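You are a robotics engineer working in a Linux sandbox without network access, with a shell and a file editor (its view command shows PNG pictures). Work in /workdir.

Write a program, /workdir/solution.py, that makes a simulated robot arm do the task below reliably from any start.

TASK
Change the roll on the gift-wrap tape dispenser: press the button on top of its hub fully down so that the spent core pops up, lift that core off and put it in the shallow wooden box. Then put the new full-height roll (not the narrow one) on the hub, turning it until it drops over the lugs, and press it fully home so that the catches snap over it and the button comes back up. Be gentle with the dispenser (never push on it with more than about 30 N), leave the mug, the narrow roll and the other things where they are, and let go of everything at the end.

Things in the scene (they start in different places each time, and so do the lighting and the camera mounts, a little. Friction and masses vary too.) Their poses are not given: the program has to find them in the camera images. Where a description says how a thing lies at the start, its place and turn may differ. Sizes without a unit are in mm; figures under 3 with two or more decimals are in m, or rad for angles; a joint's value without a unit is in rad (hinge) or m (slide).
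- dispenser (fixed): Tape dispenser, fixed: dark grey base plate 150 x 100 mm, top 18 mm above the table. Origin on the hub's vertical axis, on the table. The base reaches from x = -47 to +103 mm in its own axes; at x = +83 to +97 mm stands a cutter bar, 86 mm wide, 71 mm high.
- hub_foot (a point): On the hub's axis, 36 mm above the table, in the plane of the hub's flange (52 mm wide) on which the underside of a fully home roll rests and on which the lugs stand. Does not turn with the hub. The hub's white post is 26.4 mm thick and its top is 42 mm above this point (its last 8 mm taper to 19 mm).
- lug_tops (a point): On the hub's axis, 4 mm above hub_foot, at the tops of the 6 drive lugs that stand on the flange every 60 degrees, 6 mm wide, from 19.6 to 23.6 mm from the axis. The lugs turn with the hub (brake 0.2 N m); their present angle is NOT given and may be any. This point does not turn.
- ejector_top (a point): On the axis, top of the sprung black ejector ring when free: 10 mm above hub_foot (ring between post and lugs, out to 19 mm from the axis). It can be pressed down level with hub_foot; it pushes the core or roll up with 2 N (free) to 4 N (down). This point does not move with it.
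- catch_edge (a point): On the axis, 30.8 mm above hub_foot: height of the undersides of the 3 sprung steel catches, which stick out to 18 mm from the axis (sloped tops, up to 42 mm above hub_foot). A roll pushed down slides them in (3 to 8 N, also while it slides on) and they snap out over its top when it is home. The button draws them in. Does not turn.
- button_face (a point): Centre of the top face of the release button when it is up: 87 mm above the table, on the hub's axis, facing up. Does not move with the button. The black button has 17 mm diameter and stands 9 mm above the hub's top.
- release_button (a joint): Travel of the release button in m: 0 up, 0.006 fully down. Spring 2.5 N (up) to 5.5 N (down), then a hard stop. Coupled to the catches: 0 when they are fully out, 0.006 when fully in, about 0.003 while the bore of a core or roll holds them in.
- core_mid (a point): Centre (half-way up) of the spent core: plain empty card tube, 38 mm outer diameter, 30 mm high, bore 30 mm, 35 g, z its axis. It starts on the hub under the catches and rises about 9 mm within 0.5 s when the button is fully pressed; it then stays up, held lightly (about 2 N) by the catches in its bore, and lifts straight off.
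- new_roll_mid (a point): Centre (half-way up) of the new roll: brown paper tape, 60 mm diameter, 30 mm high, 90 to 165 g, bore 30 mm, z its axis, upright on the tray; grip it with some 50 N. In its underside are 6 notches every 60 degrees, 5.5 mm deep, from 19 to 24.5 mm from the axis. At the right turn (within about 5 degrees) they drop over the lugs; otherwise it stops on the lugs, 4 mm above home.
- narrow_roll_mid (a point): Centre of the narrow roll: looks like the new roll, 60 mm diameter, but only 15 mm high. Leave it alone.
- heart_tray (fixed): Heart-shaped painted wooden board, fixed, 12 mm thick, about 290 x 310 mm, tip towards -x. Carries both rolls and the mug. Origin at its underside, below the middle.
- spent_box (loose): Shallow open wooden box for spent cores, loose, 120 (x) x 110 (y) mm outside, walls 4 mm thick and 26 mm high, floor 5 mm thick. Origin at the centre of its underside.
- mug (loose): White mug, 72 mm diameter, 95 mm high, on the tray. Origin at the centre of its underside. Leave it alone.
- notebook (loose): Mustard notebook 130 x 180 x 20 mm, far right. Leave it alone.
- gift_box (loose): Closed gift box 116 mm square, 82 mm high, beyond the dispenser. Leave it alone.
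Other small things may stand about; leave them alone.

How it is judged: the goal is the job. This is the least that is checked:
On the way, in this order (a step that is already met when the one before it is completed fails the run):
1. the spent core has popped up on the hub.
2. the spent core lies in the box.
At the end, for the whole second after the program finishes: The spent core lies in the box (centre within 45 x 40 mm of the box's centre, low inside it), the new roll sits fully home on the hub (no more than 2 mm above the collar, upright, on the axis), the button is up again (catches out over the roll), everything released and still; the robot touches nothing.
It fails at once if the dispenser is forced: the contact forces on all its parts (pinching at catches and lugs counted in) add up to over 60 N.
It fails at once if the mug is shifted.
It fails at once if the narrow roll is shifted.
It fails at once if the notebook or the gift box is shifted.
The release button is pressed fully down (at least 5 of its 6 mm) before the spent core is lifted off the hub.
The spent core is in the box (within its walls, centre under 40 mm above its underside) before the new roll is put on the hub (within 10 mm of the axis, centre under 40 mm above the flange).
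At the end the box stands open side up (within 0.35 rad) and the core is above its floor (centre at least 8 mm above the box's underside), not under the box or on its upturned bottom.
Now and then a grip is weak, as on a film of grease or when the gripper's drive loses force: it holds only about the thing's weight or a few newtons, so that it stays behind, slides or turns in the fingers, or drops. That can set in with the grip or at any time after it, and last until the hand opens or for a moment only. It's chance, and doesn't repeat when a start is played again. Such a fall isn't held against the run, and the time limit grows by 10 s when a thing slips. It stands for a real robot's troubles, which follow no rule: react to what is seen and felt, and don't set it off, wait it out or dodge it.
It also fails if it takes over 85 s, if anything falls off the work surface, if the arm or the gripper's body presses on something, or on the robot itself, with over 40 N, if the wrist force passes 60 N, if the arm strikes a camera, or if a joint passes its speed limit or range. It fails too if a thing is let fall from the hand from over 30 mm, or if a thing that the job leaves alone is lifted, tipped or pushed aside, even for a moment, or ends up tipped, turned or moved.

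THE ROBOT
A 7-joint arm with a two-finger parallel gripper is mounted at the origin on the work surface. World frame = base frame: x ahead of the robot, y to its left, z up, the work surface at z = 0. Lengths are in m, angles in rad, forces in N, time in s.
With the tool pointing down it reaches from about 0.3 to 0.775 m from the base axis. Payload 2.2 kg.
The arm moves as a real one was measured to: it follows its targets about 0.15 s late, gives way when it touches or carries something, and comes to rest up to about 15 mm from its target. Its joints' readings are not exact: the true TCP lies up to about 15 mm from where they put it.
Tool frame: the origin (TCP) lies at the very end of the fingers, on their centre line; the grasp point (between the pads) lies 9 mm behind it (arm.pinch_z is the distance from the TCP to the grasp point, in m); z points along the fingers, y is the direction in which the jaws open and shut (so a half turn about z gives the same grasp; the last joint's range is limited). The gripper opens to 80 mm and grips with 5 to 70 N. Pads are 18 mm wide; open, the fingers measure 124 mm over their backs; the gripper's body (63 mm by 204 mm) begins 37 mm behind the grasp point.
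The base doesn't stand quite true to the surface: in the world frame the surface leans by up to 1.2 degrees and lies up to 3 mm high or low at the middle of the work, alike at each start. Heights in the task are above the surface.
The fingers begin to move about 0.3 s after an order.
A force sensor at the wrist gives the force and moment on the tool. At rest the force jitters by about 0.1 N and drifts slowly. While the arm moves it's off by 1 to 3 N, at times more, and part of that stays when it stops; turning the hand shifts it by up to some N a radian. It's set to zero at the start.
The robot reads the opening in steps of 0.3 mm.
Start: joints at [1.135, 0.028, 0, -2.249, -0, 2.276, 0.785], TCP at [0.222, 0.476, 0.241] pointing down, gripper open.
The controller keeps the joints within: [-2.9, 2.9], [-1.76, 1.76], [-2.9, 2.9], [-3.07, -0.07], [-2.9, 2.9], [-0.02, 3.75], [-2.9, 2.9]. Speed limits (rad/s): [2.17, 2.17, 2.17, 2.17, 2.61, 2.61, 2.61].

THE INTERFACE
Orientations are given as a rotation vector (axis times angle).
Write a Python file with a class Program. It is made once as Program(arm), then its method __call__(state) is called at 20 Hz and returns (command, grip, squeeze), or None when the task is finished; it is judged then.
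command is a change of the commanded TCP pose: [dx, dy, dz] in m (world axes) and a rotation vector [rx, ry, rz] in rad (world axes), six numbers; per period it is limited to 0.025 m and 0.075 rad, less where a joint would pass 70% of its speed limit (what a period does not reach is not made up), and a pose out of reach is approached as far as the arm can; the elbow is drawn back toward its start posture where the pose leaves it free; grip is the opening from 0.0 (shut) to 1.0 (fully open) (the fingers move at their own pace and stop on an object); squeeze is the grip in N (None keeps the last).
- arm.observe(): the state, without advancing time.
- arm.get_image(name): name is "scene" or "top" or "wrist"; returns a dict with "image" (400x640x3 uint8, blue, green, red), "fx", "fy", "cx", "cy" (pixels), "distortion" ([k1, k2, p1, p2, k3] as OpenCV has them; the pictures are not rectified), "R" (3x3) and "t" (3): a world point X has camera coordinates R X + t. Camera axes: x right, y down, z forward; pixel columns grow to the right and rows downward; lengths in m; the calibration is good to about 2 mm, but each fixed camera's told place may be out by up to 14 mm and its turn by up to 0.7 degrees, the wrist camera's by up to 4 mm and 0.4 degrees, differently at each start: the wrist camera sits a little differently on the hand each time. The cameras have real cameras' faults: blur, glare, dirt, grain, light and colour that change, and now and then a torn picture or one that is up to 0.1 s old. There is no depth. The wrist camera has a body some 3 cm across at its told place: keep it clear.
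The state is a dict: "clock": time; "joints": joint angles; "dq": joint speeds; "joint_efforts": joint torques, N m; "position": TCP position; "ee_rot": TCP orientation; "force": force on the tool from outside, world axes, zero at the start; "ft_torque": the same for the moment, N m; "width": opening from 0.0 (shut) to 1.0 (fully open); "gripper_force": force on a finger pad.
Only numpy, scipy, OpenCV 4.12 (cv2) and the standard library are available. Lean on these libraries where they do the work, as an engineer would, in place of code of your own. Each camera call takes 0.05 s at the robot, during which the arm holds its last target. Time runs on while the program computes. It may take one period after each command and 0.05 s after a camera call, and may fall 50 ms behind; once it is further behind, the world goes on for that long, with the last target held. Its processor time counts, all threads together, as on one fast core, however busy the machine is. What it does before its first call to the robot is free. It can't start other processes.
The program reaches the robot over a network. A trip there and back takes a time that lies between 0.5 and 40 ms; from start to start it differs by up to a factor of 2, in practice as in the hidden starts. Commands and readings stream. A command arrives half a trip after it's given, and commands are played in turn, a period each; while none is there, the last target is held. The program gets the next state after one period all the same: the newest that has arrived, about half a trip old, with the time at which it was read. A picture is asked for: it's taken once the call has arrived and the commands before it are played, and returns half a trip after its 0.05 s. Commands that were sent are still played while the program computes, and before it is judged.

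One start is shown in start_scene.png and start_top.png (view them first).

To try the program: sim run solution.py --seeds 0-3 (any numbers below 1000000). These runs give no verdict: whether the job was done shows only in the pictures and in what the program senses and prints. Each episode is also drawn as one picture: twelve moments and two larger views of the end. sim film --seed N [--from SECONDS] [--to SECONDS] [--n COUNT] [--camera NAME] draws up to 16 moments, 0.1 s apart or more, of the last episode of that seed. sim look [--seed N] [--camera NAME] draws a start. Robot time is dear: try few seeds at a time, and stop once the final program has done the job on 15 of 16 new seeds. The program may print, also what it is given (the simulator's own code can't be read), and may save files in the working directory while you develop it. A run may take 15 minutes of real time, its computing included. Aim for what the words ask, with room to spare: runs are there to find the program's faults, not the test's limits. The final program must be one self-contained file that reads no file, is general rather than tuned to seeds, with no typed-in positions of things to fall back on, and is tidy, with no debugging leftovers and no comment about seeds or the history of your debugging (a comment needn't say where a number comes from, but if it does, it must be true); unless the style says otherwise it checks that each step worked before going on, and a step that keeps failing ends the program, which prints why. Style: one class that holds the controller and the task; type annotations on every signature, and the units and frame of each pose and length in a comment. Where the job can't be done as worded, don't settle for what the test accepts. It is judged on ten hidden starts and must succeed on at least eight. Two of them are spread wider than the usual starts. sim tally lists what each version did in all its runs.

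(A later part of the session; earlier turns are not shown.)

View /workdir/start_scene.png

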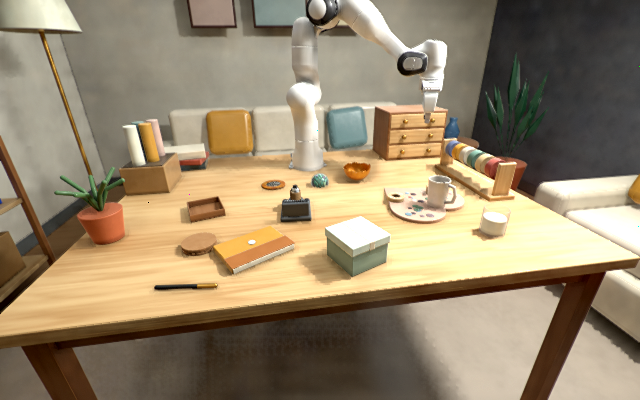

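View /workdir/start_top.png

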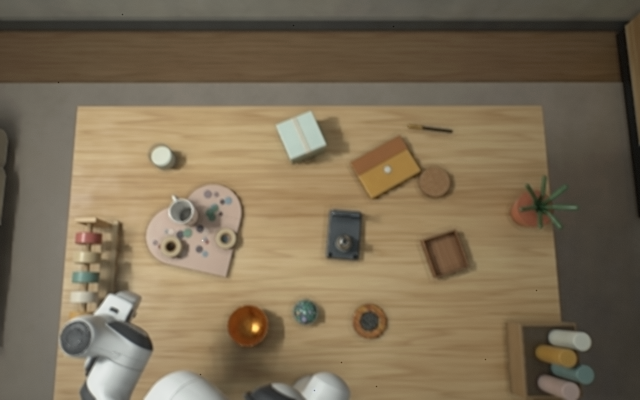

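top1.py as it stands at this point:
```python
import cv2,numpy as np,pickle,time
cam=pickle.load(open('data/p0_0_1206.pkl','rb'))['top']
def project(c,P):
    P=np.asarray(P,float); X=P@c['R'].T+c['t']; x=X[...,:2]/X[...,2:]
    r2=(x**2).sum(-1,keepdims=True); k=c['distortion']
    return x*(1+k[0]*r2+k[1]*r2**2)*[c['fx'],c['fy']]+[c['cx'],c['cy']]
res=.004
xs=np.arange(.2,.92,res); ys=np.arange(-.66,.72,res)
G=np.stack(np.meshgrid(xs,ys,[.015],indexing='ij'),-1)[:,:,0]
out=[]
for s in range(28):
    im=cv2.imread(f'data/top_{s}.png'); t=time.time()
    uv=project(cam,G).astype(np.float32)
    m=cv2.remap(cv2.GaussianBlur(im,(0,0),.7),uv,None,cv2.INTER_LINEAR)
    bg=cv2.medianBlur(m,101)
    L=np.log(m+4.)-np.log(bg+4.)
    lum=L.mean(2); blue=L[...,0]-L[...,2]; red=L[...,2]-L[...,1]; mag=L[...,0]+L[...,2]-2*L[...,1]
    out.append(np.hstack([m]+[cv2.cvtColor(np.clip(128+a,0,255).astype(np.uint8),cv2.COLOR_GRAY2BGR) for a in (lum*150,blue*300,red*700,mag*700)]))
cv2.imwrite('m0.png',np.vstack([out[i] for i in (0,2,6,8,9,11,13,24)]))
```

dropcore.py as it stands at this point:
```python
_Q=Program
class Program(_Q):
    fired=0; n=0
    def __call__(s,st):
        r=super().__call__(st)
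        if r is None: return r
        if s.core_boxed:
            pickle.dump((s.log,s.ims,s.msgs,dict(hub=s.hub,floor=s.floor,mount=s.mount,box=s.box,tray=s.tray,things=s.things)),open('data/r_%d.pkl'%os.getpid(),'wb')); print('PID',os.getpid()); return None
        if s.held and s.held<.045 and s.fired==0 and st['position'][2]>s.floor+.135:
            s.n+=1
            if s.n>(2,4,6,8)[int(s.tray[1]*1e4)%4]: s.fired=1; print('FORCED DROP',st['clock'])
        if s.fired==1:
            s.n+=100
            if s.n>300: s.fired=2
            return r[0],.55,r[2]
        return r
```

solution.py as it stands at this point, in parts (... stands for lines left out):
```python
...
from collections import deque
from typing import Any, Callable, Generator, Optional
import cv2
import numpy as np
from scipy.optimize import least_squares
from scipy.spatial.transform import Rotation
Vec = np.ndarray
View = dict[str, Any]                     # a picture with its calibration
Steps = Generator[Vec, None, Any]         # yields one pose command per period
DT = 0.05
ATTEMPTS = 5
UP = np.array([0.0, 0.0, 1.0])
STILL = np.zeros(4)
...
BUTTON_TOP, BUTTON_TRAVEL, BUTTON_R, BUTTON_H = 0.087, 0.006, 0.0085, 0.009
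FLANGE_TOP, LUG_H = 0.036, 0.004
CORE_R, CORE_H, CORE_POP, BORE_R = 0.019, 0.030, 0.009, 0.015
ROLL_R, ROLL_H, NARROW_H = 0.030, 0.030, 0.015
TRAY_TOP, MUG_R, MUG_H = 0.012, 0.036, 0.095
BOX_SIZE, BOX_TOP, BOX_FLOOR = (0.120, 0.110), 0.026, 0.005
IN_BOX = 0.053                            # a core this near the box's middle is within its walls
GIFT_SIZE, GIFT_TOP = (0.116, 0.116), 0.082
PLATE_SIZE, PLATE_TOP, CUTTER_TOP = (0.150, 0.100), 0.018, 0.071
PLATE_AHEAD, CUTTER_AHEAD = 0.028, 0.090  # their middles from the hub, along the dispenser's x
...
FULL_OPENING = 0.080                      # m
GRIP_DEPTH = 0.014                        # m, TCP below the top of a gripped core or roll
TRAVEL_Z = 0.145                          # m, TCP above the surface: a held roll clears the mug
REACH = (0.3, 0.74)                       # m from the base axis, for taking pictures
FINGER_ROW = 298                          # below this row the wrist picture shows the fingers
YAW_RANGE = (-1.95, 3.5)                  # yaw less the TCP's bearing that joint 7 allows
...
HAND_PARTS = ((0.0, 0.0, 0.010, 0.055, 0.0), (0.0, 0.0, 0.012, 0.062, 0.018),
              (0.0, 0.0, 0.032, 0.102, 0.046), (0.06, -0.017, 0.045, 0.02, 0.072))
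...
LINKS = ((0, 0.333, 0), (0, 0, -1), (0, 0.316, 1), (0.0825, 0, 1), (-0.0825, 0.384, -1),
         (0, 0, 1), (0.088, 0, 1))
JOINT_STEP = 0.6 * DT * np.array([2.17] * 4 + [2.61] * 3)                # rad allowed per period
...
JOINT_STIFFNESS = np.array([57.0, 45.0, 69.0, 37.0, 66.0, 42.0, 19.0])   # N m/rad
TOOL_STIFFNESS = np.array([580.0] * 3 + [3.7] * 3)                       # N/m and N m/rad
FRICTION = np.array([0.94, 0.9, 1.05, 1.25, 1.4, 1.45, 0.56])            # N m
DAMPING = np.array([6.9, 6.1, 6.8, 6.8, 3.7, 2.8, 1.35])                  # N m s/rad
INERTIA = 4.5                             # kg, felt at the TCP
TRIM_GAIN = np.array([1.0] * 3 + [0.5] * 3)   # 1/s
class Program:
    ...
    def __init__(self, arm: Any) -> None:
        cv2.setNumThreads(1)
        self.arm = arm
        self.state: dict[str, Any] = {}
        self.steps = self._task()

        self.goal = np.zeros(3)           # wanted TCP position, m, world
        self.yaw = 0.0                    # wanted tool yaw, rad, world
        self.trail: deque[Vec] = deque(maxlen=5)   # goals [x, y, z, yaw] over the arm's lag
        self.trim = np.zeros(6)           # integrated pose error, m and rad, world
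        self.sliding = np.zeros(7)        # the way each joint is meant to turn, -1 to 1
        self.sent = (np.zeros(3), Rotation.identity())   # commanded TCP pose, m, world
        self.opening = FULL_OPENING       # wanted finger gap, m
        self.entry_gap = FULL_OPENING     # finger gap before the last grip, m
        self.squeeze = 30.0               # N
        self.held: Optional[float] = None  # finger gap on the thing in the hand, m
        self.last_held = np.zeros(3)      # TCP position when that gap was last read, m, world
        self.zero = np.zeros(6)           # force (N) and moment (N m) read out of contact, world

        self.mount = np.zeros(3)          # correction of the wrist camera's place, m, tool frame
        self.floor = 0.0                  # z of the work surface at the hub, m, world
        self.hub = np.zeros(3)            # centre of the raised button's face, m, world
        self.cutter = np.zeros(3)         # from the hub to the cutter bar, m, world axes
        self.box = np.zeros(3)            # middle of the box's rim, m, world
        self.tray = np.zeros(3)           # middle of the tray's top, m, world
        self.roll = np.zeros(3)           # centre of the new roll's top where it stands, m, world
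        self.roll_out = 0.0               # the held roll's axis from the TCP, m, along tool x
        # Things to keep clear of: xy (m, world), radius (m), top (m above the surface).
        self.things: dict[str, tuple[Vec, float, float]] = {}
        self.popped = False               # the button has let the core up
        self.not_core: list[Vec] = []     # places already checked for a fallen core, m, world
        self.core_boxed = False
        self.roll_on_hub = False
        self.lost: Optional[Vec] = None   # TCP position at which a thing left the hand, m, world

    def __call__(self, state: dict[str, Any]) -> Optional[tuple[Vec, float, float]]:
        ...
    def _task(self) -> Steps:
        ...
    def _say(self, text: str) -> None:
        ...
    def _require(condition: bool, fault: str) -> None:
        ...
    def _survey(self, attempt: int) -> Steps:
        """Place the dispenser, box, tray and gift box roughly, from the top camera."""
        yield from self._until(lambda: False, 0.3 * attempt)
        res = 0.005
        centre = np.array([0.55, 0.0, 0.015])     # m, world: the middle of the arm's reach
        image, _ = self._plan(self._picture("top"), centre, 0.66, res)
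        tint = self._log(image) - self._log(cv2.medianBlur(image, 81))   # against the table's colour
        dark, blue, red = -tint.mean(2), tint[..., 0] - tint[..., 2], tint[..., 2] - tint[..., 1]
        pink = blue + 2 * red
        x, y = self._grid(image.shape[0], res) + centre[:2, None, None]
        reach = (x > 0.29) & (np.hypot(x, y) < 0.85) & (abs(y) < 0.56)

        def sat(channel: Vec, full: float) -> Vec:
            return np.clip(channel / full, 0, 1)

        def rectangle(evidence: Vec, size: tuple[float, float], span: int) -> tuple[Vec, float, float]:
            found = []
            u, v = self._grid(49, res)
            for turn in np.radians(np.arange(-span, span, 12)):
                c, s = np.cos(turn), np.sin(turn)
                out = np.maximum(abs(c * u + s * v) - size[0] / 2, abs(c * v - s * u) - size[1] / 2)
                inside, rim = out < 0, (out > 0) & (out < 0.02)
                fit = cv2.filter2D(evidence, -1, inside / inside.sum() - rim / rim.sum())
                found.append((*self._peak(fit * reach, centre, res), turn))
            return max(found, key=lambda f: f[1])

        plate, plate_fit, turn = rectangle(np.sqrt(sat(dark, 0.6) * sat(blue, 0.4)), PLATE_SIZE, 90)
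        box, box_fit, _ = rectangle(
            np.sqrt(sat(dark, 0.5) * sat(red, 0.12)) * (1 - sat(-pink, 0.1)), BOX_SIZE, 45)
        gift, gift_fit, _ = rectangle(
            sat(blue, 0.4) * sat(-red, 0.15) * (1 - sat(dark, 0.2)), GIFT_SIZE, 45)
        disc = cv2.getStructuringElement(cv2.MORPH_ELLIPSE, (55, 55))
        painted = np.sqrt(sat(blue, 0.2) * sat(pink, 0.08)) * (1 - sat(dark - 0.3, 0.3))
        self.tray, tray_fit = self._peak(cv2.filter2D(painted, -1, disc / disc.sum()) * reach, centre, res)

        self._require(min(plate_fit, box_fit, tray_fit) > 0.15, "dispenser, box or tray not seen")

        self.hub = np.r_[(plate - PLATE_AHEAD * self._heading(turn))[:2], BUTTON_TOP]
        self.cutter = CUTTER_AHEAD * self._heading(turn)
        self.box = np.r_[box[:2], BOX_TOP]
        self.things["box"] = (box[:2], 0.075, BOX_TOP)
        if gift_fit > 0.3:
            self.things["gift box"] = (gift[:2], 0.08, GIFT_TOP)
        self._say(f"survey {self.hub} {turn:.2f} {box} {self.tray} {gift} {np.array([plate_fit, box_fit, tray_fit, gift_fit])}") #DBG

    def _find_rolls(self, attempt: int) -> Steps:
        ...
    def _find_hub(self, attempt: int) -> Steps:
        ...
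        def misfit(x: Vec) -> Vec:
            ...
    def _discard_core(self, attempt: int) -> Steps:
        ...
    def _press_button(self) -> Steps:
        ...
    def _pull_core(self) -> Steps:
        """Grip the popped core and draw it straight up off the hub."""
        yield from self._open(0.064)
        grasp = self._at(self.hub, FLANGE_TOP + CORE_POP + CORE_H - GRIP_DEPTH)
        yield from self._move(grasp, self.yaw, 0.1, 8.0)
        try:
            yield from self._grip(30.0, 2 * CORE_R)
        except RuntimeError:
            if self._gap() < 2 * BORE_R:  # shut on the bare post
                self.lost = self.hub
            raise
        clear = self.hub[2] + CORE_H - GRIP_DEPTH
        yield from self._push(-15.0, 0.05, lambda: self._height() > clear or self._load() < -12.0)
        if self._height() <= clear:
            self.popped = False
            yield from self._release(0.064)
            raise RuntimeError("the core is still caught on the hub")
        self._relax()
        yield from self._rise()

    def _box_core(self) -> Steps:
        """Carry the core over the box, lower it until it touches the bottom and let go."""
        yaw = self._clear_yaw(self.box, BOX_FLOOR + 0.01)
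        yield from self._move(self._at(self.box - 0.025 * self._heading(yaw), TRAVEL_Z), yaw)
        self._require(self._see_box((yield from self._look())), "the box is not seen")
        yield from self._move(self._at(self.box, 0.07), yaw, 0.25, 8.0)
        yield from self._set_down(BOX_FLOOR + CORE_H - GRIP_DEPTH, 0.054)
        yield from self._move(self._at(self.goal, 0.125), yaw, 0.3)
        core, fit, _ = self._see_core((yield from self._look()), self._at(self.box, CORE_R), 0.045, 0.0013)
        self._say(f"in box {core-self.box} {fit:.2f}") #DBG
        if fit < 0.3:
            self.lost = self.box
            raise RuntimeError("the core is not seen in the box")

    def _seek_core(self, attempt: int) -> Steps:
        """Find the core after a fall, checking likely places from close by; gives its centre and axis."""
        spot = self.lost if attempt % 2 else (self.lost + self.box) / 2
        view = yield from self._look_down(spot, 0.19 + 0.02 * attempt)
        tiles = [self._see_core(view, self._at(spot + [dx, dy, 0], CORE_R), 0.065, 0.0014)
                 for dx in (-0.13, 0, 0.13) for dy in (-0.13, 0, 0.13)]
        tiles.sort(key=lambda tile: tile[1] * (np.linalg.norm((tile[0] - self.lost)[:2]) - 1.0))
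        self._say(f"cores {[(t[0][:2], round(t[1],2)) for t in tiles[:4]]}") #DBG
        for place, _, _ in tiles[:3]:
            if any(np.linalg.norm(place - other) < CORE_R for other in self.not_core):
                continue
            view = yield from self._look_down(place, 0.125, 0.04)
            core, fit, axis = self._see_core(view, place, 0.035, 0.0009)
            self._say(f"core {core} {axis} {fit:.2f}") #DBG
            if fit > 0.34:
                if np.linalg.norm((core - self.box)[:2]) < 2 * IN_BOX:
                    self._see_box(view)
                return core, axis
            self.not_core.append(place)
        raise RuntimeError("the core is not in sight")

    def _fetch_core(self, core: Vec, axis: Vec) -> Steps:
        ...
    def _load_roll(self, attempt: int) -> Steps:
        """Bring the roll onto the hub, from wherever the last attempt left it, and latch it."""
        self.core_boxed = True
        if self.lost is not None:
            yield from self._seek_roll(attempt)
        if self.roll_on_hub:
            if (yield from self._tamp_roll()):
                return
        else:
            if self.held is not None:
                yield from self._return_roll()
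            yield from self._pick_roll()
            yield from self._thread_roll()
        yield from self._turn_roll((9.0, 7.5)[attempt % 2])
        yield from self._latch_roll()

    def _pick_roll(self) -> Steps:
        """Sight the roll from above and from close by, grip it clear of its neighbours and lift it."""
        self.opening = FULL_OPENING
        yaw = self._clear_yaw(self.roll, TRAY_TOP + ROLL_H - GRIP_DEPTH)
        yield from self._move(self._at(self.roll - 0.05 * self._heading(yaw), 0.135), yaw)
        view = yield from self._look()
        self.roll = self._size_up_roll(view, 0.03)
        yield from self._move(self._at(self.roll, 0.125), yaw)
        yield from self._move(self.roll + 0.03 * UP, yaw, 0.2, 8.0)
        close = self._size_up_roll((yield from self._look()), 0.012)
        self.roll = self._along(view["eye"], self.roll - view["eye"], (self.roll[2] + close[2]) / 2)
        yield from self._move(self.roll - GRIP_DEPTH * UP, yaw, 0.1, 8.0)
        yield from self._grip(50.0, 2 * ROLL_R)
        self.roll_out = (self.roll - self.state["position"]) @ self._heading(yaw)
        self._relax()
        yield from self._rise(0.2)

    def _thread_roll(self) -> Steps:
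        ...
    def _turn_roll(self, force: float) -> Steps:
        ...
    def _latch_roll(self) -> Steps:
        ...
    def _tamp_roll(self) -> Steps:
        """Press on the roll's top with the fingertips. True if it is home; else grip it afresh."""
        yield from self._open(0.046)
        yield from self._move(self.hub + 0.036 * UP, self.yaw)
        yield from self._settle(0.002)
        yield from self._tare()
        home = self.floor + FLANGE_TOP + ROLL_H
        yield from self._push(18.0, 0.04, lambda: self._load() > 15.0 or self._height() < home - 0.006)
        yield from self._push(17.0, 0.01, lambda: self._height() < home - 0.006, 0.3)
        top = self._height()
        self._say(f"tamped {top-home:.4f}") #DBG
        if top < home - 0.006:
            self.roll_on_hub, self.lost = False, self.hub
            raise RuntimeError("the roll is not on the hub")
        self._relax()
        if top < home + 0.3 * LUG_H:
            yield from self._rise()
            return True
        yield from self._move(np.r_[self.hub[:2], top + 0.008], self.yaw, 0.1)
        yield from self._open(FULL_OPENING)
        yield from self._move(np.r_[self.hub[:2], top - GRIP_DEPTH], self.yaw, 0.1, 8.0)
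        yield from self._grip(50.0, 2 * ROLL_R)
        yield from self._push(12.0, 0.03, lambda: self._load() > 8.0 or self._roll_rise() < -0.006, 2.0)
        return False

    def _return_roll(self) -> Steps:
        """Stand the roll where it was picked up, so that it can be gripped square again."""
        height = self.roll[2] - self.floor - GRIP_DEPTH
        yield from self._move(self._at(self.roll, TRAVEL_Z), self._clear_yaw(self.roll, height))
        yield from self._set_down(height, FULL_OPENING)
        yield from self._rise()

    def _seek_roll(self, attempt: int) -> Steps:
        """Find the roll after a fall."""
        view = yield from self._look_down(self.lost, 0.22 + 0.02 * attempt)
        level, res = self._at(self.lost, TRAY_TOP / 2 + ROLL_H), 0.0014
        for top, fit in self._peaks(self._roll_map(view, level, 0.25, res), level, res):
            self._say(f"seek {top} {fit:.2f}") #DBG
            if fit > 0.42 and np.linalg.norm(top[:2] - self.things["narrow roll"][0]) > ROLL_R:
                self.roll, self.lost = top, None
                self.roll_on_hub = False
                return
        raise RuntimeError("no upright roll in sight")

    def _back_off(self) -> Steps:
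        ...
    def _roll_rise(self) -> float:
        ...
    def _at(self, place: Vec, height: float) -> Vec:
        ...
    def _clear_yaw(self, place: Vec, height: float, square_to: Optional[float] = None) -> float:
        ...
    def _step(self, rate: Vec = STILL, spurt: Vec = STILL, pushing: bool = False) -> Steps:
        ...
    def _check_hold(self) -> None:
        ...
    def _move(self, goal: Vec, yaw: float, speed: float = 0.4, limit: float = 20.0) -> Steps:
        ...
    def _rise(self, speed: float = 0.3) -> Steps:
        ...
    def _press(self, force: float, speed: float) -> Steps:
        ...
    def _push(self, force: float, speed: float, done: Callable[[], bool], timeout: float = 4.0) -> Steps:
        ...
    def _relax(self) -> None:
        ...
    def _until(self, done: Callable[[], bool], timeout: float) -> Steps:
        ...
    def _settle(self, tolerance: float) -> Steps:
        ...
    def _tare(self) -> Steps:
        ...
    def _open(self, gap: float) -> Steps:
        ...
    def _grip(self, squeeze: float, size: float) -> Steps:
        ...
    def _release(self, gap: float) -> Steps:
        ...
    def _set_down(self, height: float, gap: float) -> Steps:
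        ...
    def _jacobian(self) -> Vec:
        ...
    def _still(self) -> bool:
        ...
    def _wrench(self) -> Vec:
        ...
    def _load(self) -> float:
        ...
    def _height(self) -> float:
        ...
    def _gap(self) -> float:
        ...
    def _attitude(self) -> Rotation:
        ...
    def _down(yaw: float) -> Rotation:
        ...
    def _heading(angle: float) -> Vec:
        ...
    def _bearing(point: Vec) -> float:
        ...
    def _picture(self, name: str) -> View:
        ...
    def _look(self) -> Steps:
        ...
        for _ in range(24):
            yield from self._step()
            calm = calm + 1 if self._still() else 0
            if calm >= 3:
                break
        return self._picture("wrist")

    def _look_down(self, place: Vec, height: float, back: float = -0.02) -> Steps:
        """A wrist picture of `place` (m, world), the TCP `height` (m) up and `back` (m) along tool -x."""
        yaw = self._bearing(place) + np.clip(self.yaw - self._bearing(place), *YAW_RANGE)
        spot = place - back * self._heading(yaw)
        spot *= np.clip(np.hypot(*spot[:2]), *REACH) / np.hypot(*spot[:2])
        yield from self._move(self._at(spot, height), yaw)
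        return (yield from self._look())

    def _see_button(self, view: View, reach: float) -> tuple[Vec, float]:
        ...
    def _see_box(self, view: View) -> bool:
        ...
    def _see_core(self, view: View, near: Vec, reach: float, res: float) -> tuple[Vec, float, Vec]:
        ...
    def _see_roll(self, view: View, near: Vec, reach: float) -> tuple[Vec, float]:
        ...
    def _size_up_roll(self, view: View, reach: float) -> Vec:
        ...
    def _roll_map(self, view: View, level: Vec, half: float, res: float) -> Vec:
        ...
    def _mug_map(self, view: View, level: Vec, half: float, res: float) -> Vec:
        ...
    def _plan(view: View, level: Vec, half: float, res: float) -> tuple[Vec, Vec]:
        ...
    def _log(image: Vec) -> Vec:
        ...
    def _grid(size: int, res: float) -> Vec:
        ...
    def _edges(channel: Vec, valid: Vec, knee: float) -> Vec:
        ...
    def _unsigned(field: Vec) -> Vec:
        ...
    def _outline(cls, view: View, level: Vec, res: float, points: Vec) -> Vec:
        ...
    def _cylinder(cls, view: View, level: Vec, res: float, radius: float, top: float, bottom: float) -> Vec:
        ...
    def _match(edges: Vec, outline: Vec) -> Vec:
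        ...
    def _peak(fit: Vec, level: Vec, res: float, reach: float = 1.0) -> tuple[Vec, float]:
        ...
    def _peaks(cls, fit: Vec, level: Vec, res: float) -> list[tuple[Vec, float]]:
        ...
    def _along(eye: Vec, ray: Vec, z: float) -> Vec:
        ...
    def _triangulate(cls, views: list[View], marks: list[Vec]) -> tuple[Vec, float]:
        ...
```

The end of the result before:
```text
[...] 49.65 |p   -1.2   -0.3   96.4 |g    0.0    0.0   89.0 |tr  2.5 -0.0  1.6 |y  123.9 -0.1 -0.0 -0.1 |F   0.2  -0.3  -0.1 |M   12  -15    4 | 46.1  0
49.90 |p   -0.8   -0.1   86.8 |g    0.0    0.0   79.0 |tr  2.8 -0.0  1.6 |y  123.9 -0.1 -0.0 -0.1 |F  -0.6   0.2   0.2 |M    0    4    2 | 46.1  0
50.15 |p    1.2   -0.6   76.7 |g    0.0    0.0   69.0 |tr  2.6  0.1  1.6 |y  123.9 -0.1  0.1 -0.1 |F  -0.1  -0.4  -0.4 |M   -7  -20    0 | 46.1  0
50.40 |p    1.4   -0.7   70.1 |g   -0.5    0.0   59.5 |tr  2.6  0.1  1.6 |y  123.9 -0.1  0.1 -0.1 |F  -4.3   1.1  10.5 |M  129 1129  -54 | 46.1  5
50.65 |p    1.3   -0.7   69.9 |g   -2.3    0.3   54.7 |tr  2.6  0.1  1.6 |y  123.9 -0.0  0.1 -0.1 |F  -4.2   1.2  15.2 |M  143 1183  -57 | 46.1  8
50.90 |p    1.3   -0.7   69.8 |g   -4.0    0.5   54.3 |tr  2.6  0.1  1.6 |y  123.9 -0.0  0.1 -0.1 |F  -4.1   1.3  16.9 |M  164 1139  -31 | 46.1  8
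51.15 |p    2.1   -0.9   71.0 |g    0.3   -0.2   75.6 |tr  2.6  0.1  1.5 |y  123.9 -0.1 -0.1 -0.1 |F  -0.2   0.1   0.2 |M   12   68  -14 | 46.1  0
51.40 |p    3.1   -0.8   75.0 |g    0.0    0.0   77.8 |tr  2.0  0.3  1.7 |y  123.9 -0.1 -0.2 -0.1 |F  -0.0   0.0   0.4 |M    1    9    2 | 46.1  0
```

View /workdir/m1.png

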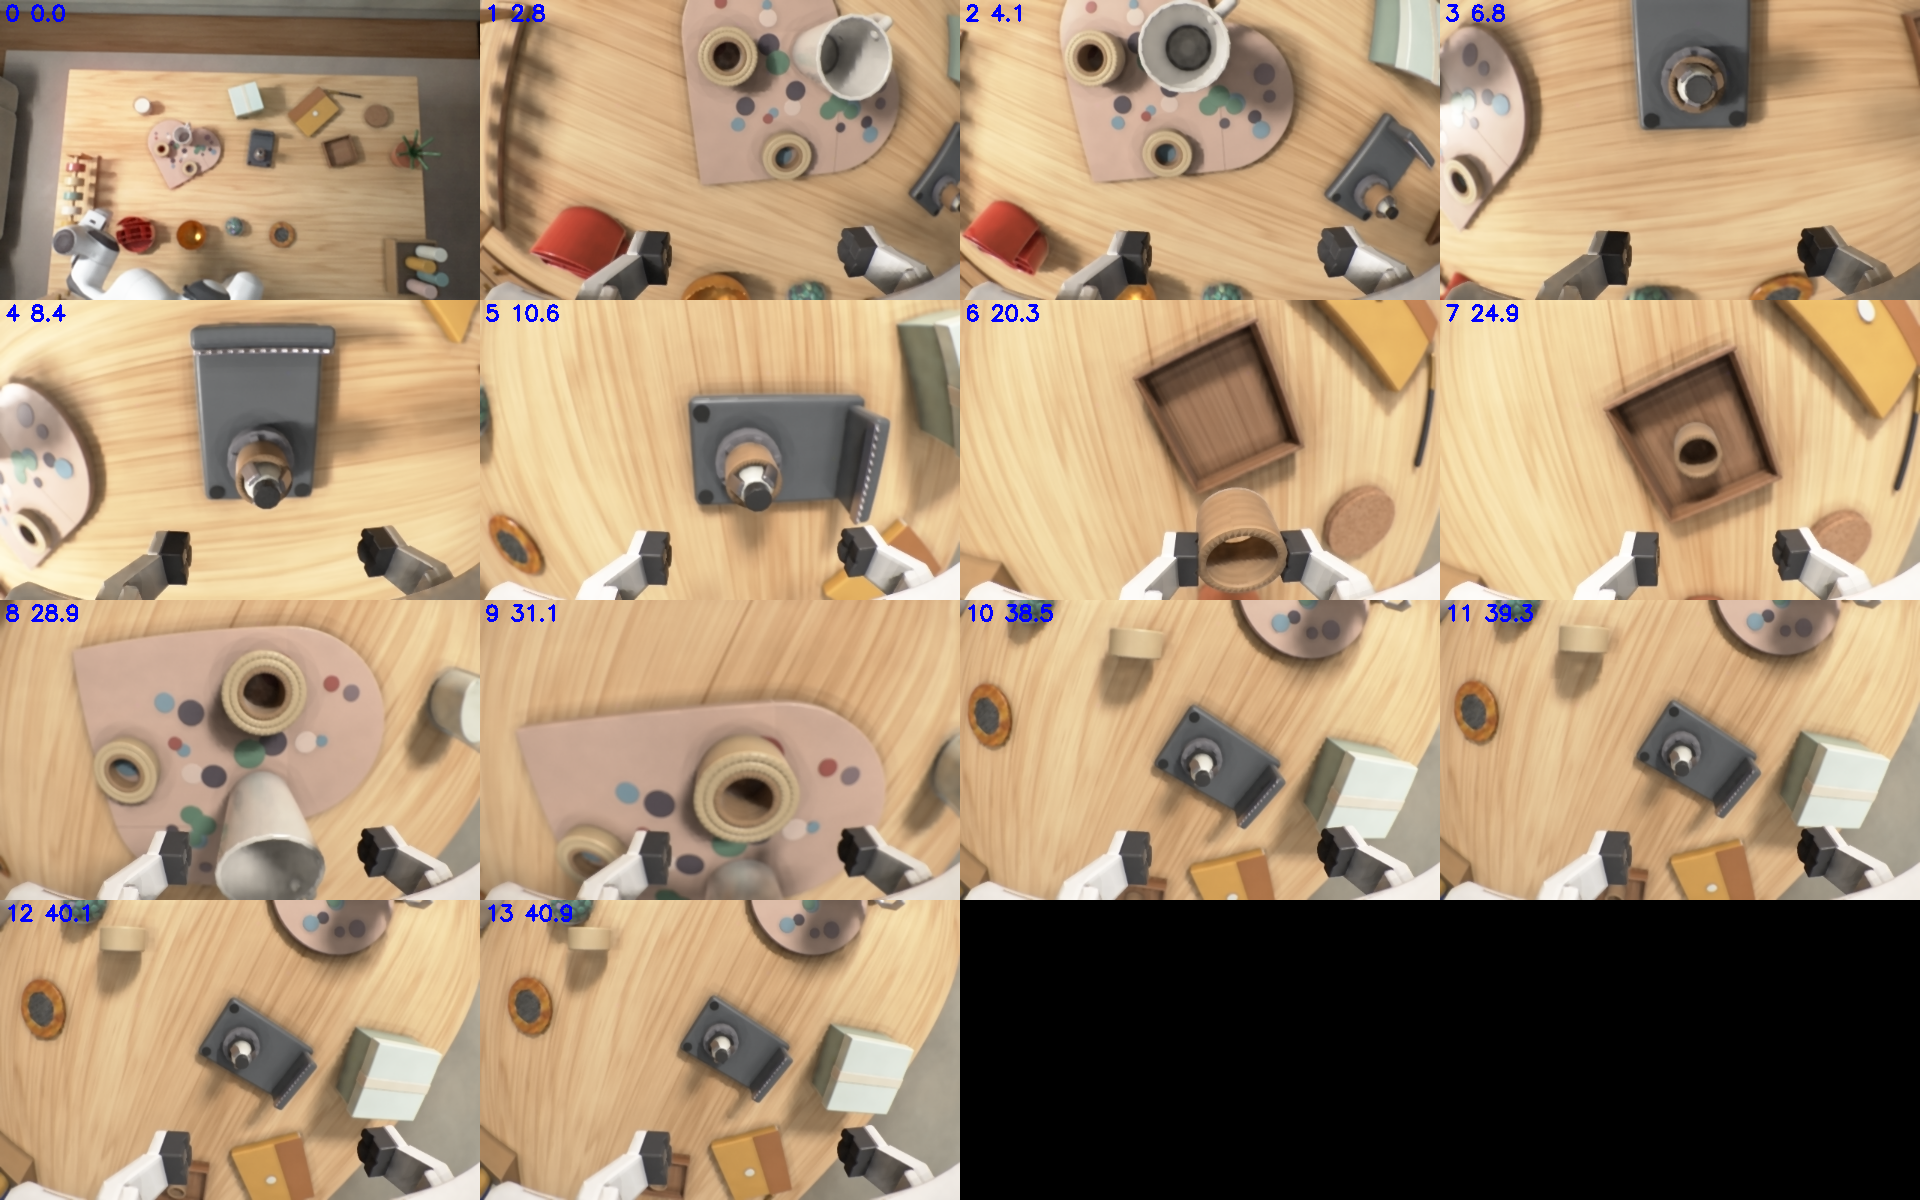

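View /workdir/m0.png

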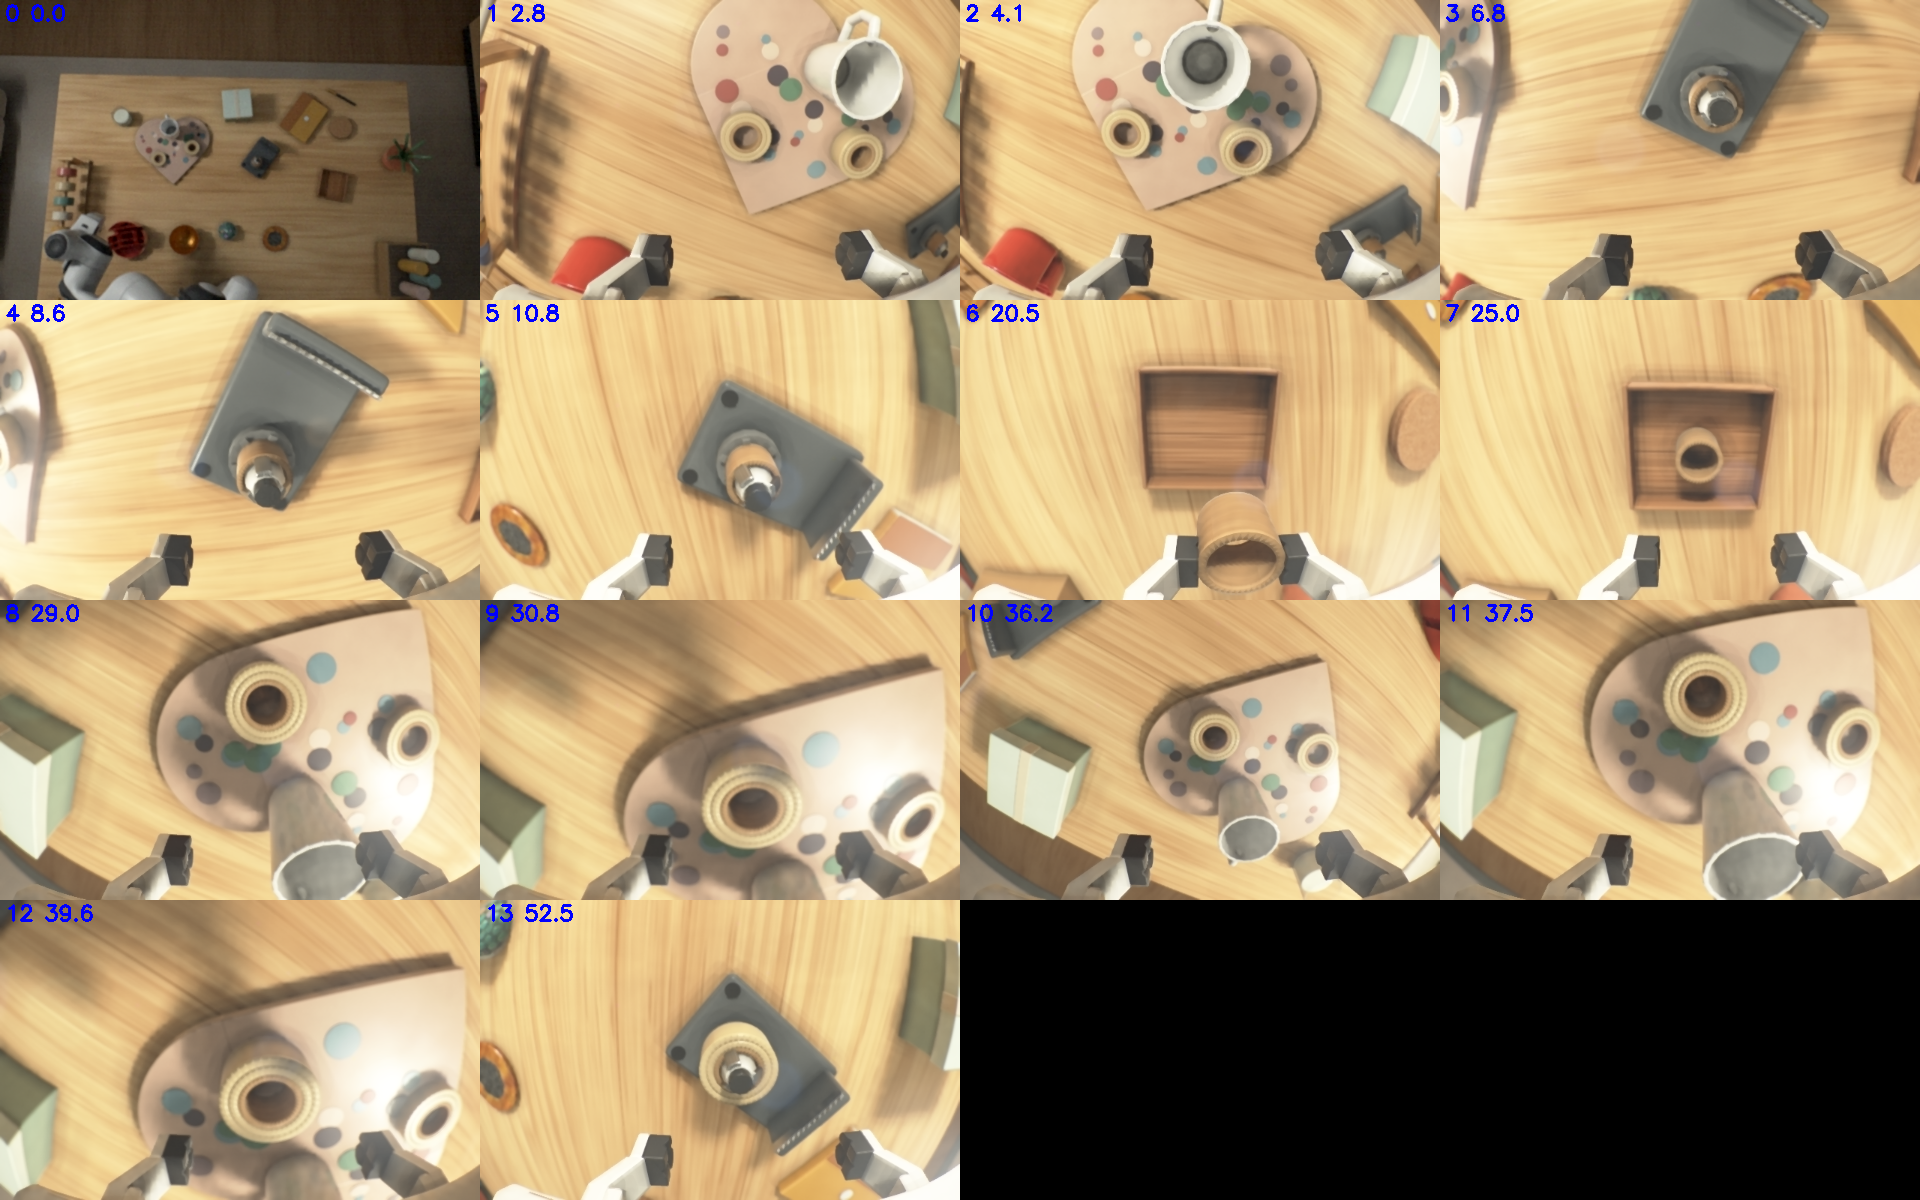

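```bash
cd /workdir; python3 - <<'E'
s=open('solution.py').read()
def rep(a,b):
    global s
    assert s.count(a)==1,(a,s.count(a)); s=s.replace(a,b)
rep('''        yield from self._move(self._at(self.roll - 0.05 * self._heading(yaw), 0.135), yaw)
        view = yield from self._look()
''','''        view = yield from self._look_down(self.roll, 0.14, 0.05, yaw)
''')
rep("self._at(self.roll, 0.125), yaw)","self._at(self.roll, 0.135), yaw)"); rep("self.roll + 0.03 * UP","self.roll + 0.045 * UP")
rep("self.roll - GRIP_DEPTH * UP, yaw, 0.1, 8.0","self.roll - GRIP_DEPTH * UP, yaw, 0.11, 8.0")
rep("self._at(self.goal, 0.125), yaw, 0.3)","self._at(self.goal, 0.135), yaw, 0.3)")
rep('''    def _look_down(self, place: Vec, height: float, back: float = -0.02) -> Steps:''','''    def _look_down(self, place: Vec, height: float, back: float, yaw: float) -> Steps:''')
rep("np.clip(self.yaw - self._bearing(place), *YAW_RANGE)","np.clip(yaw - self._bearing(place), *YAW_RANGE)")
rep("(spot, 0.19 + 0.02 * attempt)","(spot, 0.19 + 0.02 * attempt, -0.02, self.yaw)"); rep("(place, 0.125, 0.04)","(place, 0.13, 0.04, self.yaw)")
rep('''        view = yield from self._look_down(self.lost, 0.22 + 0.02 * attempt)
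        level, res = self._at(self.lost, TRAY_TOP / 2 + ROLL_H), 0.0014
        for top, fit in self._peaks(self._roll_map(view, level, 0.25, res), level, res):
            self._say(f"seek {top} {fit:.2f}") #DBG
            if fit > 0.42 and np.linalg.norm(top[:2] - self.things["narrow roll"][0]) > ROLL_R:
                self.roll, self.lost = top, None
                self.roll_on_hub = False
                return
        raise RuntimeError("no upright roll in sight")
''','''        for spot in (self.lost, self.roll, self.hub):
            view = yield from self._look_down(spot, 0.23, -0.02, self.yaw)
            level, res = self._at(spot, TRAY_TOP / 2 + ROLL_H), 0.0014
            for top, fit in self._peaks(self._roll_map(view, level, 0.25, res), level, res):
                self._say(f"seek {top} {fit:.2f}") #DBG
                if fit > 0.4 and np.linalg.norm(top[:2] - self.things["narrow roll"][0]) > ROLL_R:
                    self.roll, self.lost = top, None
                    self.roll_on_hub = np.linalg.norm((top - self.hub)[:2]) < ROLL_R
                    return
        self.lost, self.roll_on_hub = None, True   # the hub is left to try, by touch
        raise RuntimeError("no upright roll in sight")
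''')
rep("def _seek_roll(self, attempt: int)","def _seek_roll(self)"); rep("self._seek_roll(attempt)","self._seek_roll()")
rep("self.roll_on_hub, self.lost = False, self.hub","self.roll_on_hub, self.lost = False, self.last_held")
rep("                self.lost = self.hub\n","                self.lost = self.last_held if self.last_held.any() else self.hub\n")
rep('''        raise RuntimeError("the core is not in sight")''','''        if attempt == 2:                  # it may have stayed on the hub after all
            self.lost = None
        raise RuntimeError("the core is not in sight")''')
rep("0.3 * LUG_H","0.4 * LUG_H")
rep("        self.opening = FULL_OPENING\n        yaw = self._clear_yaw(self.roll, TRAY_TOP + ROLL_H - GRIP_DEPTH)","        self.opening = FULL_OPENING\n        yaw = self._clear_yaw(self.roll, min(self.roll[2] - self.floor, TRAY_TOP + ROLL_H) - GRIP_DEPTH)")
rep("(x > 0.29) & (np.hypot(x, y) < 0.85) & (abs(y) < 0.56)","(x > 0.25) & (np.hypot(x, y) < 0.88) & (abs(y) < 0.58)")
# second guess for the box
rep('''        def rectangle(evidence: Vec, size: tuple[float, float], span: int) -> tuple[Vec, float, float]:
''','''        def rectangle(evidence: Vec, size: tuple[float, float], span: int) -> tuple[Vec, float, float]:
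            """The middle (m, world), fit and turn of the best rectangle, turned up to `span` degrees."""
''')
rep('''        box, box_fit, _ = rectangle(
            np.sqrt(sat(dark, 0.5) * sat(red, 0.12)) * (1 - sat(-pink, 0.1)), BOX_SIZE, 45)
''','''        wooden = np.sqrt(sat(dark, 0.5) * sat(red, 0.12)) * (1 - sat(-pink, 0.1))
        box, box_fit, _ = rectangle(wooden, BOX_SIZE, 45)
        self.other_box, other_fit, _ = rectangle(wooden * (np.hypot(x - box[0], y - box[1]) > 0.1), BOX_SIZE, 45)
        self._say(f"other {self.other_box} {other_fit/box_fit:.2f}") #DBG
''')
rep('''        self._require(self._see_box((yield from self._look())), "the box is not seen")
''','''        if not self._see_box((yield from self._look())):
            self.box, self.other_box = self.other_box, self.box
            raise RuntimeError("the box is not seen")
''')
rep("        self.tray = np.zeros(3) ","        self.other_box = np.zeros(3)      # the top camera's second guess at it, m, world\n        self.tray = np.zeros(3) ")
open('solution.py','w').write(s)
E
cat > stress.py <<'E'
import pickle,numpy as np,cv2,glob
import solution as S
from scipy.spatial.transform import Rotation as R
np.set_printoptions(precision=2,suppress=True,linewidth=200)
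class A: pass
cam=pickle.load(open('data/p0_0_1206.pkl','rb'))['top']
for s in range(28):
    a=A(); a.get_image=lambda n:dict(cam,image=cv2.imread(f'data/top_{s}.png')); p=S.Program(a); p.state=dict(ee_rot=[3.14,0,0],clock=0); o=[]; p._say=o.append
    list(p._survey(0)); print(s,*o)
rng=np.random.default_rng(0)
def deg(v,k):
    im=v['image'].astype(float)
    if k==1: im=im*.15+rng.normal(0,2,im.shape)
    if k==2: im=im*1.7
    if k==3: im=cv2.GaussianBlur(im,(0,0),2.2)+rng.normal(0,12,im.shape)
    if k==4: im=im*.5+135
    return dict(v,image=cv2.medianBlur(np.clip(im,0,255).astype(np.uint8),3) if k else v['image'])
for pid in (27369,27371,27373,27376):
  log,ims,msgs,d=pickle.load(open('data/r_%d.pkl'%pid,'rb')); V=[i[1] for i in ims]; ref=None
  for k in range(5):
    p=S.Program(None); p.state=dict(clock=0); o=[]; p._say=o.append; p.tray=d['tray']; it=iter([deg(V[1],k),deg(V[2],k)])
    def nop(*a): return; yield
    def look(): return next(it); yield
    p._move=nop; p._look=look
    try: list(p._find_rolls(0))
    except RuntimeError as e: o.append(str(e)); p.things=d['things']
    p.hub=d['hub']; p.floor=d['floor']; p.box=d['box']+[.02,.02,0]
    b=[p._see_button(deg(V[i],k),r) for i,r in((3,.065),(4,.02),(5,.025))]; p._see_box(deg(V[6],k)); c=p._see_core(deg(V[7],k),p._at(d['box'],.019),.045,.0013)
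    try: t=p._size_up_roll(deg(V[8],k),.03)
    except RuntimeError: t=p.roll*0
    x=np.r_[b[0][0][:2],b[1][0][:2],b[2][0][:2],p.box[:2],t,p.things['mug'][0]]; ref=x if ref is None else ref
    print(pid,k,np.round((x-ref)*1e3,1),np.array([q[1] for q in b]),round(c[1],2),'|'.join(m[m.index(']')+1:] if ']' in m else m for m in o))
  p.box=np.r_[.65,-.25,0]; o.clear(); p._see_box(V[7]); p.box=d['hub']; p._see_box(V[4]); print('false box',o)
E
python3 stress.py
```

```text
0 other [ 0.62 -0.35  0.01] 0.48 survey [ 0.44 -0.07  0.09] -0.10 [ 0.4  -0.37  0.01] [0.49 0.38 0.01] [0.78 0.06 0.01] [0.76 0.69 0.67 0.78]
1 other [0.25 0.44 0.01] 0.46 survey [0.44 0.1  0.09] 0.31 [ 0.48 -0.22  0.01] [0.63 0.33 0.01] [0.76 0.07 0.01] [0.79 0.66 0.58 0.74]
2 other [0.25 0.48 0.01] 0.55 survey [ 0.52 -0.06  0.09] -0.73 [ 0.42 -0.37  0.01] [0.6  0.3  0.01] [0.77 0.01 0.01] [0.77 0.64 0.66 0.83]
3 other [0.25 0.35 0.01] 0.89 survey [ 0.55 -0.08  0.09] -0.10 [ 0.56 -0.4   0.01] [0.58 0.25 0.01] [ 0.79 -0.03  0.01] [0.79 0.48 0.51 0.76]
4 other [0.44 0.57 0.01] 0.69 survey [ 0.49 -0.11  0.09] -0.73 [ 0.41 -0.33  0.01] [0.64 0.17 0.01] [ 0.76 -0.11  0.01] [0.74 0.56 0.65 0.77]
5 other [ 0.73 -0.24  0.01] 0.47 survey [0.49 0.08 0.09] -0.52 [ 0.5  -0.36  0.01] [0.51 0.4  0.01] [0.78 0.06 0.01] [0.72 0.57 0.51 0.69]
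6 other [ 0.76 -0.26  0.01] 0.35 survey [0.58 0.07 0.09] -0.31 [ 0.39 -0.23  0.01] [0.46 0.36 0.01] [0.81 0.05 0.01] [0.78 0.66 0.56 0.69]
7 other [0.25 0.46 0.01] 0.57 survey [0.55 0.05 0.09] -0.52 [ 0.47 -0.28  0.01] [0.67 0.24 0.01] [ 0.78 -0.01  0.01] [0.8  0.64 0.6  0.79]
8 other [0.64 0.22 0.01] 0.56 survey [0.45 0.04 0.09] 0.10 [ 0.37 -0.29  0.01] [0.54 0.32 0.01] [0.77 0.02 0.01] [0.84 0.71 0.5  0.72]
9 other [ 0.8  -0.01  0.01] 0.86 survey [ 0.64 -0.04  0.09] 0.10 [ 0.39 -0.27  0.01] [0.54 0.19 0.01] [0.83 0.09 0.01] [0.67 0.55 0.51 0.1 ]
10 other [ 0.25 -0.12  0.01] 0.44 survey [ 0.55 -0.05  0.09] -0.52 [ 0.42 -0.25  0.01] [0.53 0.38 0.01] [0.8  0.06 0.01] [0.76 0.6  0.66 0.77]
11 other [0.37 0.57 0.01] 0.70 survey [0.45 0.06 0.09] -0.73 [ 0.42 -0.43  0.01] [0.6  0.2  0.01] [ 0.8  -0.01  0.01] [0.72 0.47 0.39 0.12]
12 other [0.25 0.48 0.01] 0.57 survey [0.55 0.12 0.09] -0.52 [ 0.52 -0.23  0.01] [0.62 0.4  0.01] [ 0.79 -0.01  0.01] [0.74 0.58 0.64 0.67]
13 other [0.25 0.43 0.01] 0.66 survey [0.45 0.03 0.09] -0.52 [ 0.62 -0.22  0.01] [0.66 0.31 0.01] [0.76 0.04 0.01] [0.73 0.59 0.59 0.8 ]
14 other [0.25 0.49 0.01] 0.63 survey [ 0.58 -0.08  0.09] 0.10 [ 0.46 -0.25  0.01] [0.68 0.26 0.01] [0.84 0.03 0.01] [0.7  0.67 0.61 0.64]
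15 other [0.25 0.45 0.01] 0.78 survey [0.43 0.03 0.09] -0.73 [ 0.38 -0.24  0.01] [0.6  0.26 0.01] [0.77 0.   0.01] [0.71 0.6  0.68 0.74]
16 other [ 0.73 -0.26  0.01] 0.42 survey [0.49 0.02 0.09] -0.31 [ 0.48 -0.38  0.01] [0.56 0.25 0.01] [0.74 0.03 0.01] [0.62 0.57 0.7  0.71]
17 other [0.25 0.45 0.01] 0.90 survey [ 0.41 -0.11  0.09] -0.31 [ 0.54 -0.31  0.01] [0.56 0.27 0.01] [0.74 0.   0.01] [0.73 0.45 0.62 0.72]
18 other [0.42 0.57 0.01] 0.61 survey [0.49 0.04 0.09] -0.73 [ 0.36 -0.37  0.01] [0.54 0.38 0.01] [0.82 0.02 0.01] [0.71 0.55 0.68 0.31]
19 other [ 0.81 -0.27  0.01] 0.38 survey [ 0.48 -0.08  0.09] -0.73 [ 0.37 -0.22  0.01] [0.45 0.2  0.01] [0.78 0.05 0.01] [0.75 0.59 0.65 0.81]
20 other [0.25 0.47 0.01] 0.65 survey [ 0.53 -0.11  0.09] -0.10 [ 0.37 -0.33  0.01] [0.54 0.29 0.01] [0.79 0.03 0.01] [0.68 0.6  0.48 0.55]
21 other [ 0.66 -0.12  0.01] 0.40 survey [0.56 0.02 0.09] -0.52 [ 0.33 -0.23  0.01] [0.66 0.27 0.01] [0.81 0.01 0.01] [0.75 0.6  0.58 0.57]
22 other [0.25 0.39 0.01] 0.64 survey [ 0.54 -0.    0.09] -0.10 [ 0.49 -0.3   0.01] [0.58 0.33 0.01] [0.83 0.03 0.01] [0.66 0.59 0.45 0.63]
23 other [0.25 0.47 0.01] 0.80 survey [0.53 0.07 0.09] -0.52 [ 0.49 -0.3   0.01] [0.72 0.23 0.01] [ 0.82 -0.01  0.01] [0.75 0.6  0.7  0.74]
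24 other [0.25 0.43 0.01] 0.65 survey [ 0.55 -0.04  0.09] -0.31 [ 0.57 -0.24  0.01] [0.65 0.36 0.01] [0.8  0.01 0.01] [0.77 0.65 0.66 0.78]
25 other [0.25 0.45 0.01] 0.77 survey [0.48 0.03 0.09] -0.31 [ 0.59 -0.3   0.01] [0.59 0.32 0.01] [0.77 0.06 0.01] [0.78 0.53 0.43 0.8 ]
26 other [0.25 0.46 0.01] 0.69 survey [0.45 0.02 0.09] -0.10 [ 0.36 -0.22  0.01] [0.58 0.29 0.01] [0.79 0.01 0.01] [0.77 0.65 0.64 0.82]
27 other [0.25 0.46 0.01] 0.74 survey [0.62 0.05 0.09] -0.31 [ 0.39 -0.3   0.01] [0.57 0.38 0.01] [0.84 0.03 0.01] [0.72 0.67 0.63 0.66]
27369 0 [0. 0. 0. 0. 0. 0. 0. 0. 0. 0. 0. 0. 0.] [0.86 0.69 0.72] 0.58  [0.67 0.69] 0.0009| [0.51 0.57] 0.0010| 1.00| 0.74| h 0.0455 0.76 0.76
27369 1 [-0.1  0.  -0.   0.   0.  -0.1  0.3  0.3 -0.1 -0.   0.5  0.2 -0.6] [0.77 0.63 0.67] 0.44  [0.48 0.54] 0.0013| [0.37 0.42] 0.0007| 1.04| 0.69| h 0.0459 0.67 0.67
27369 2 [  -0.1   -0.4   -0.3   -0.9    0.     0.4   -0.7   -3.7 -590.1 -163.9  -52.     0.     0. ] [0.73 0.58 0.49] 0.67  [0.37 0.33] 0.0010| [0.3  0.33] 0.0359|the rolls are not both in plain view| 0.71
27369 3 [-0.1  0.4  0.1  0.2  0.2  0.1  0.1  0.2 -0.   0.2  0.3  0.5 -1.3] [0.76 0.64 0.61] 0.51  [0.45 0.52] 0.0003| [0.35 0.44] 0.0010| 1.03| 0.72| h 0.0457 0.61 0.64
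27369 4 [   0.1    0.1   -0.1   -0.1    0.1   -0.     0.5    0.3 -590.1 -163.9  -52.     0.     0. ] [0.51 0.43 0.46] 0.26  [0.43 0.48] 0.0009| [0.29 0.36] 0.0010|the rolls are not both in plain view| 0.49
false box ['box [ 0.68 -0.31  0.03] 0.19', 'box [ 0.55 -0.11  0.03] 0.45']
27371 0 [0. 0. 0. 0. 0. 0. 0. 0. 0. 0. 0. 0. 0.] [0.75 0.8  0.79] 0.68  [0.66 0.67] 0.0004| [0.65 0.65] 0.0005| 1.14| 0.78| h 0.0452 0.73 0.73
27371 1 [-0.2  0.  -0.   0.  -0.   0.   0.3  0.3 -0.1 -0.   0.4  0.  -0. ] [0.64 0.74 0.71] 0.55  [0.53 0.54] 0.0004| [0.41 0.45] 0.0007| 1.07| 0.71| h 0.0455 0.59 0.60
27371 2 [ 0.  -0.1  0.1 -0.1  0.   0.   0.4 -0.3 -1.3 -0.7  5.9  0.5 -0.1] [0.71 0.71 0.72] 0.38  [0.57 0.53] 0.0008| [0.63 0.45] 0.0005| 0.68| 0.80| h 0.0510 0.54 0.65
27371 3 [-0.2 -0.6 -0.1  0.1  0.1 -0.1  0.  -0.2 -0.4  0.4 -0.   0.3  0.2] [0.57 0.76 0.71] 0.58  [0.51 0.53] 0.0013| [0.45 0.47] 0.0000| 1.00| 0.76| h 0.0451 0.60 0.61
27371 4 [-0.2 -0.1  0.1 -0.2  0.  -0.   0.2  0.5  0.   0.1 -0.5  0.1 -0.3] [0.45 0.5  0.48] 0.3  [0.42 0.44] 0.0003| [0.38 0.4 ] 0.0006| 0.83| 0.51| h 0.0447 0.47 0.48
false box ['box [ 0.7  -0.31  0.03] 0.19', 'box [ 0.6  -0.09  0.03] 0.47']
27373 0 [0. 0. 0. 0. 0. 0. 0. 0. 0. 0. 0. 0. 0.] [0.7  0.66 0.69] 0.67  [0.66 0.67] 0.0005| [0.6  0.67] 0.0006| 0.75| 0.77| h 0.0440 0.72 0.74
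27373 1 [-0.  -0.3  0.   0.  -0.2  0.1  0.2  0.1  0.2  0.2 -0.5 -0.   0.4] [0.62 0.57 0.63] 0.56  [0.5  0.51] 0.0004| [0.47 0.55] 0.0005| 0.64| 0.71| h 0.0435 0.62 0.63
27373 2 [ 0.1  0.2 -0.  -0.  -0.1 -0.1 -0.3 -0.5  0.5 -0.9 -5.9  0.   0. ] [0.7  0.59 0.68] 0.55  [0.46 0.36] 0.0005| [0.36 0.32] 0.0018|the rolls' heights cannot be told apart| 0.78| h 0.0382 0.53 0.56
27373 3 [-0.1 -0.1 -0.5 -0.  -0.2  0.2 -0.3 -0.4 -0.4 -0.3 -0.7  0.2 -0.5] [0.64 0.65 0.66] 0.56  [0.49 0.49] 0.0015| [0.48 0.5 ] 0.0008| 0.73| 0.74| h 0.0433 0.57 0.64
27373 4 [-0.3 -0.5 -0.  -0.1 -0.   0.1  0.4  0.6 -0.1  0.1  0.4 -0.  -0.1] [0.43 0.4  0.4 ] 0.28  [0.43 0.46] 0.0005| [0.38 0.45] 0.0006| 0.57| 0.53| h 0.0444 0.51 0.53
false box ['box [ 0.62 -0.26  0.03] 0.21', 'box [ 0.53 -0.13  0.03] 0.46']
27376 0 [0. 0. 0. 0. 0. 0. 0. 0. 0. 0. 0. 0. 0.] [0.78 0.76 0.68] 0.68  [0.67 0.65] 0.0006| [0.68 0.69] 0.0008| 1.13| 0.76| h 0.0477 0.71 0.77
27376 1 [ 0.   0.3  0.  -0.   0.  -0.1 -0.4 -0.1 -0.3  0.6  0.4  0.4 -0.3] [0.71 0.69 0.63] 0.57  [0.53 0.52] 0.0001| [0.44 0.5 ] 0.0000| 1.00| 0.72| h 0.0481 0.55 0.67
27376 2 [ -0.2  -0.5   0.   -0.    0.2   0.3  -0.6  -0.7  -0.4  -3.1 -13.9   0.3  -0.1] [0.74 0.7  0.59] 0.4  [0.64 0.63] 0.0008| [0.54 0.41] 0.0003| 0.69| 0.77| h 0.0338 0.45 0.50
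27376 3 [ 0.1  0.2 -0.2  0.1 -0.1  0.2  0.1  0.1  0.2  0.6  0.3  0.3 -0.1] [0.77 0.72 0.64] 0.61  [0.55 0.51] 0.0001| [0.39 0.47] 0.0008| 1.00| 0.74| h 0.0480 0.59 0.65
27376 4 [ 0.1  0.4  0.2  0.2  0.  -0.4  0.4  0.6  0.2  0.1 -0.8 -0.  -0.1] [0.49 0.46 0.43] 0.48  [0.46 0.44] 0.0006| [0.42 0.42] 0.0007| 0.87| 0.50| h 0.0469 0.50 0.55
false box ['box [ 0.67 -0.31  0.03] 0.35', 'box [0.52 0.05 0.03] 0.58']
```

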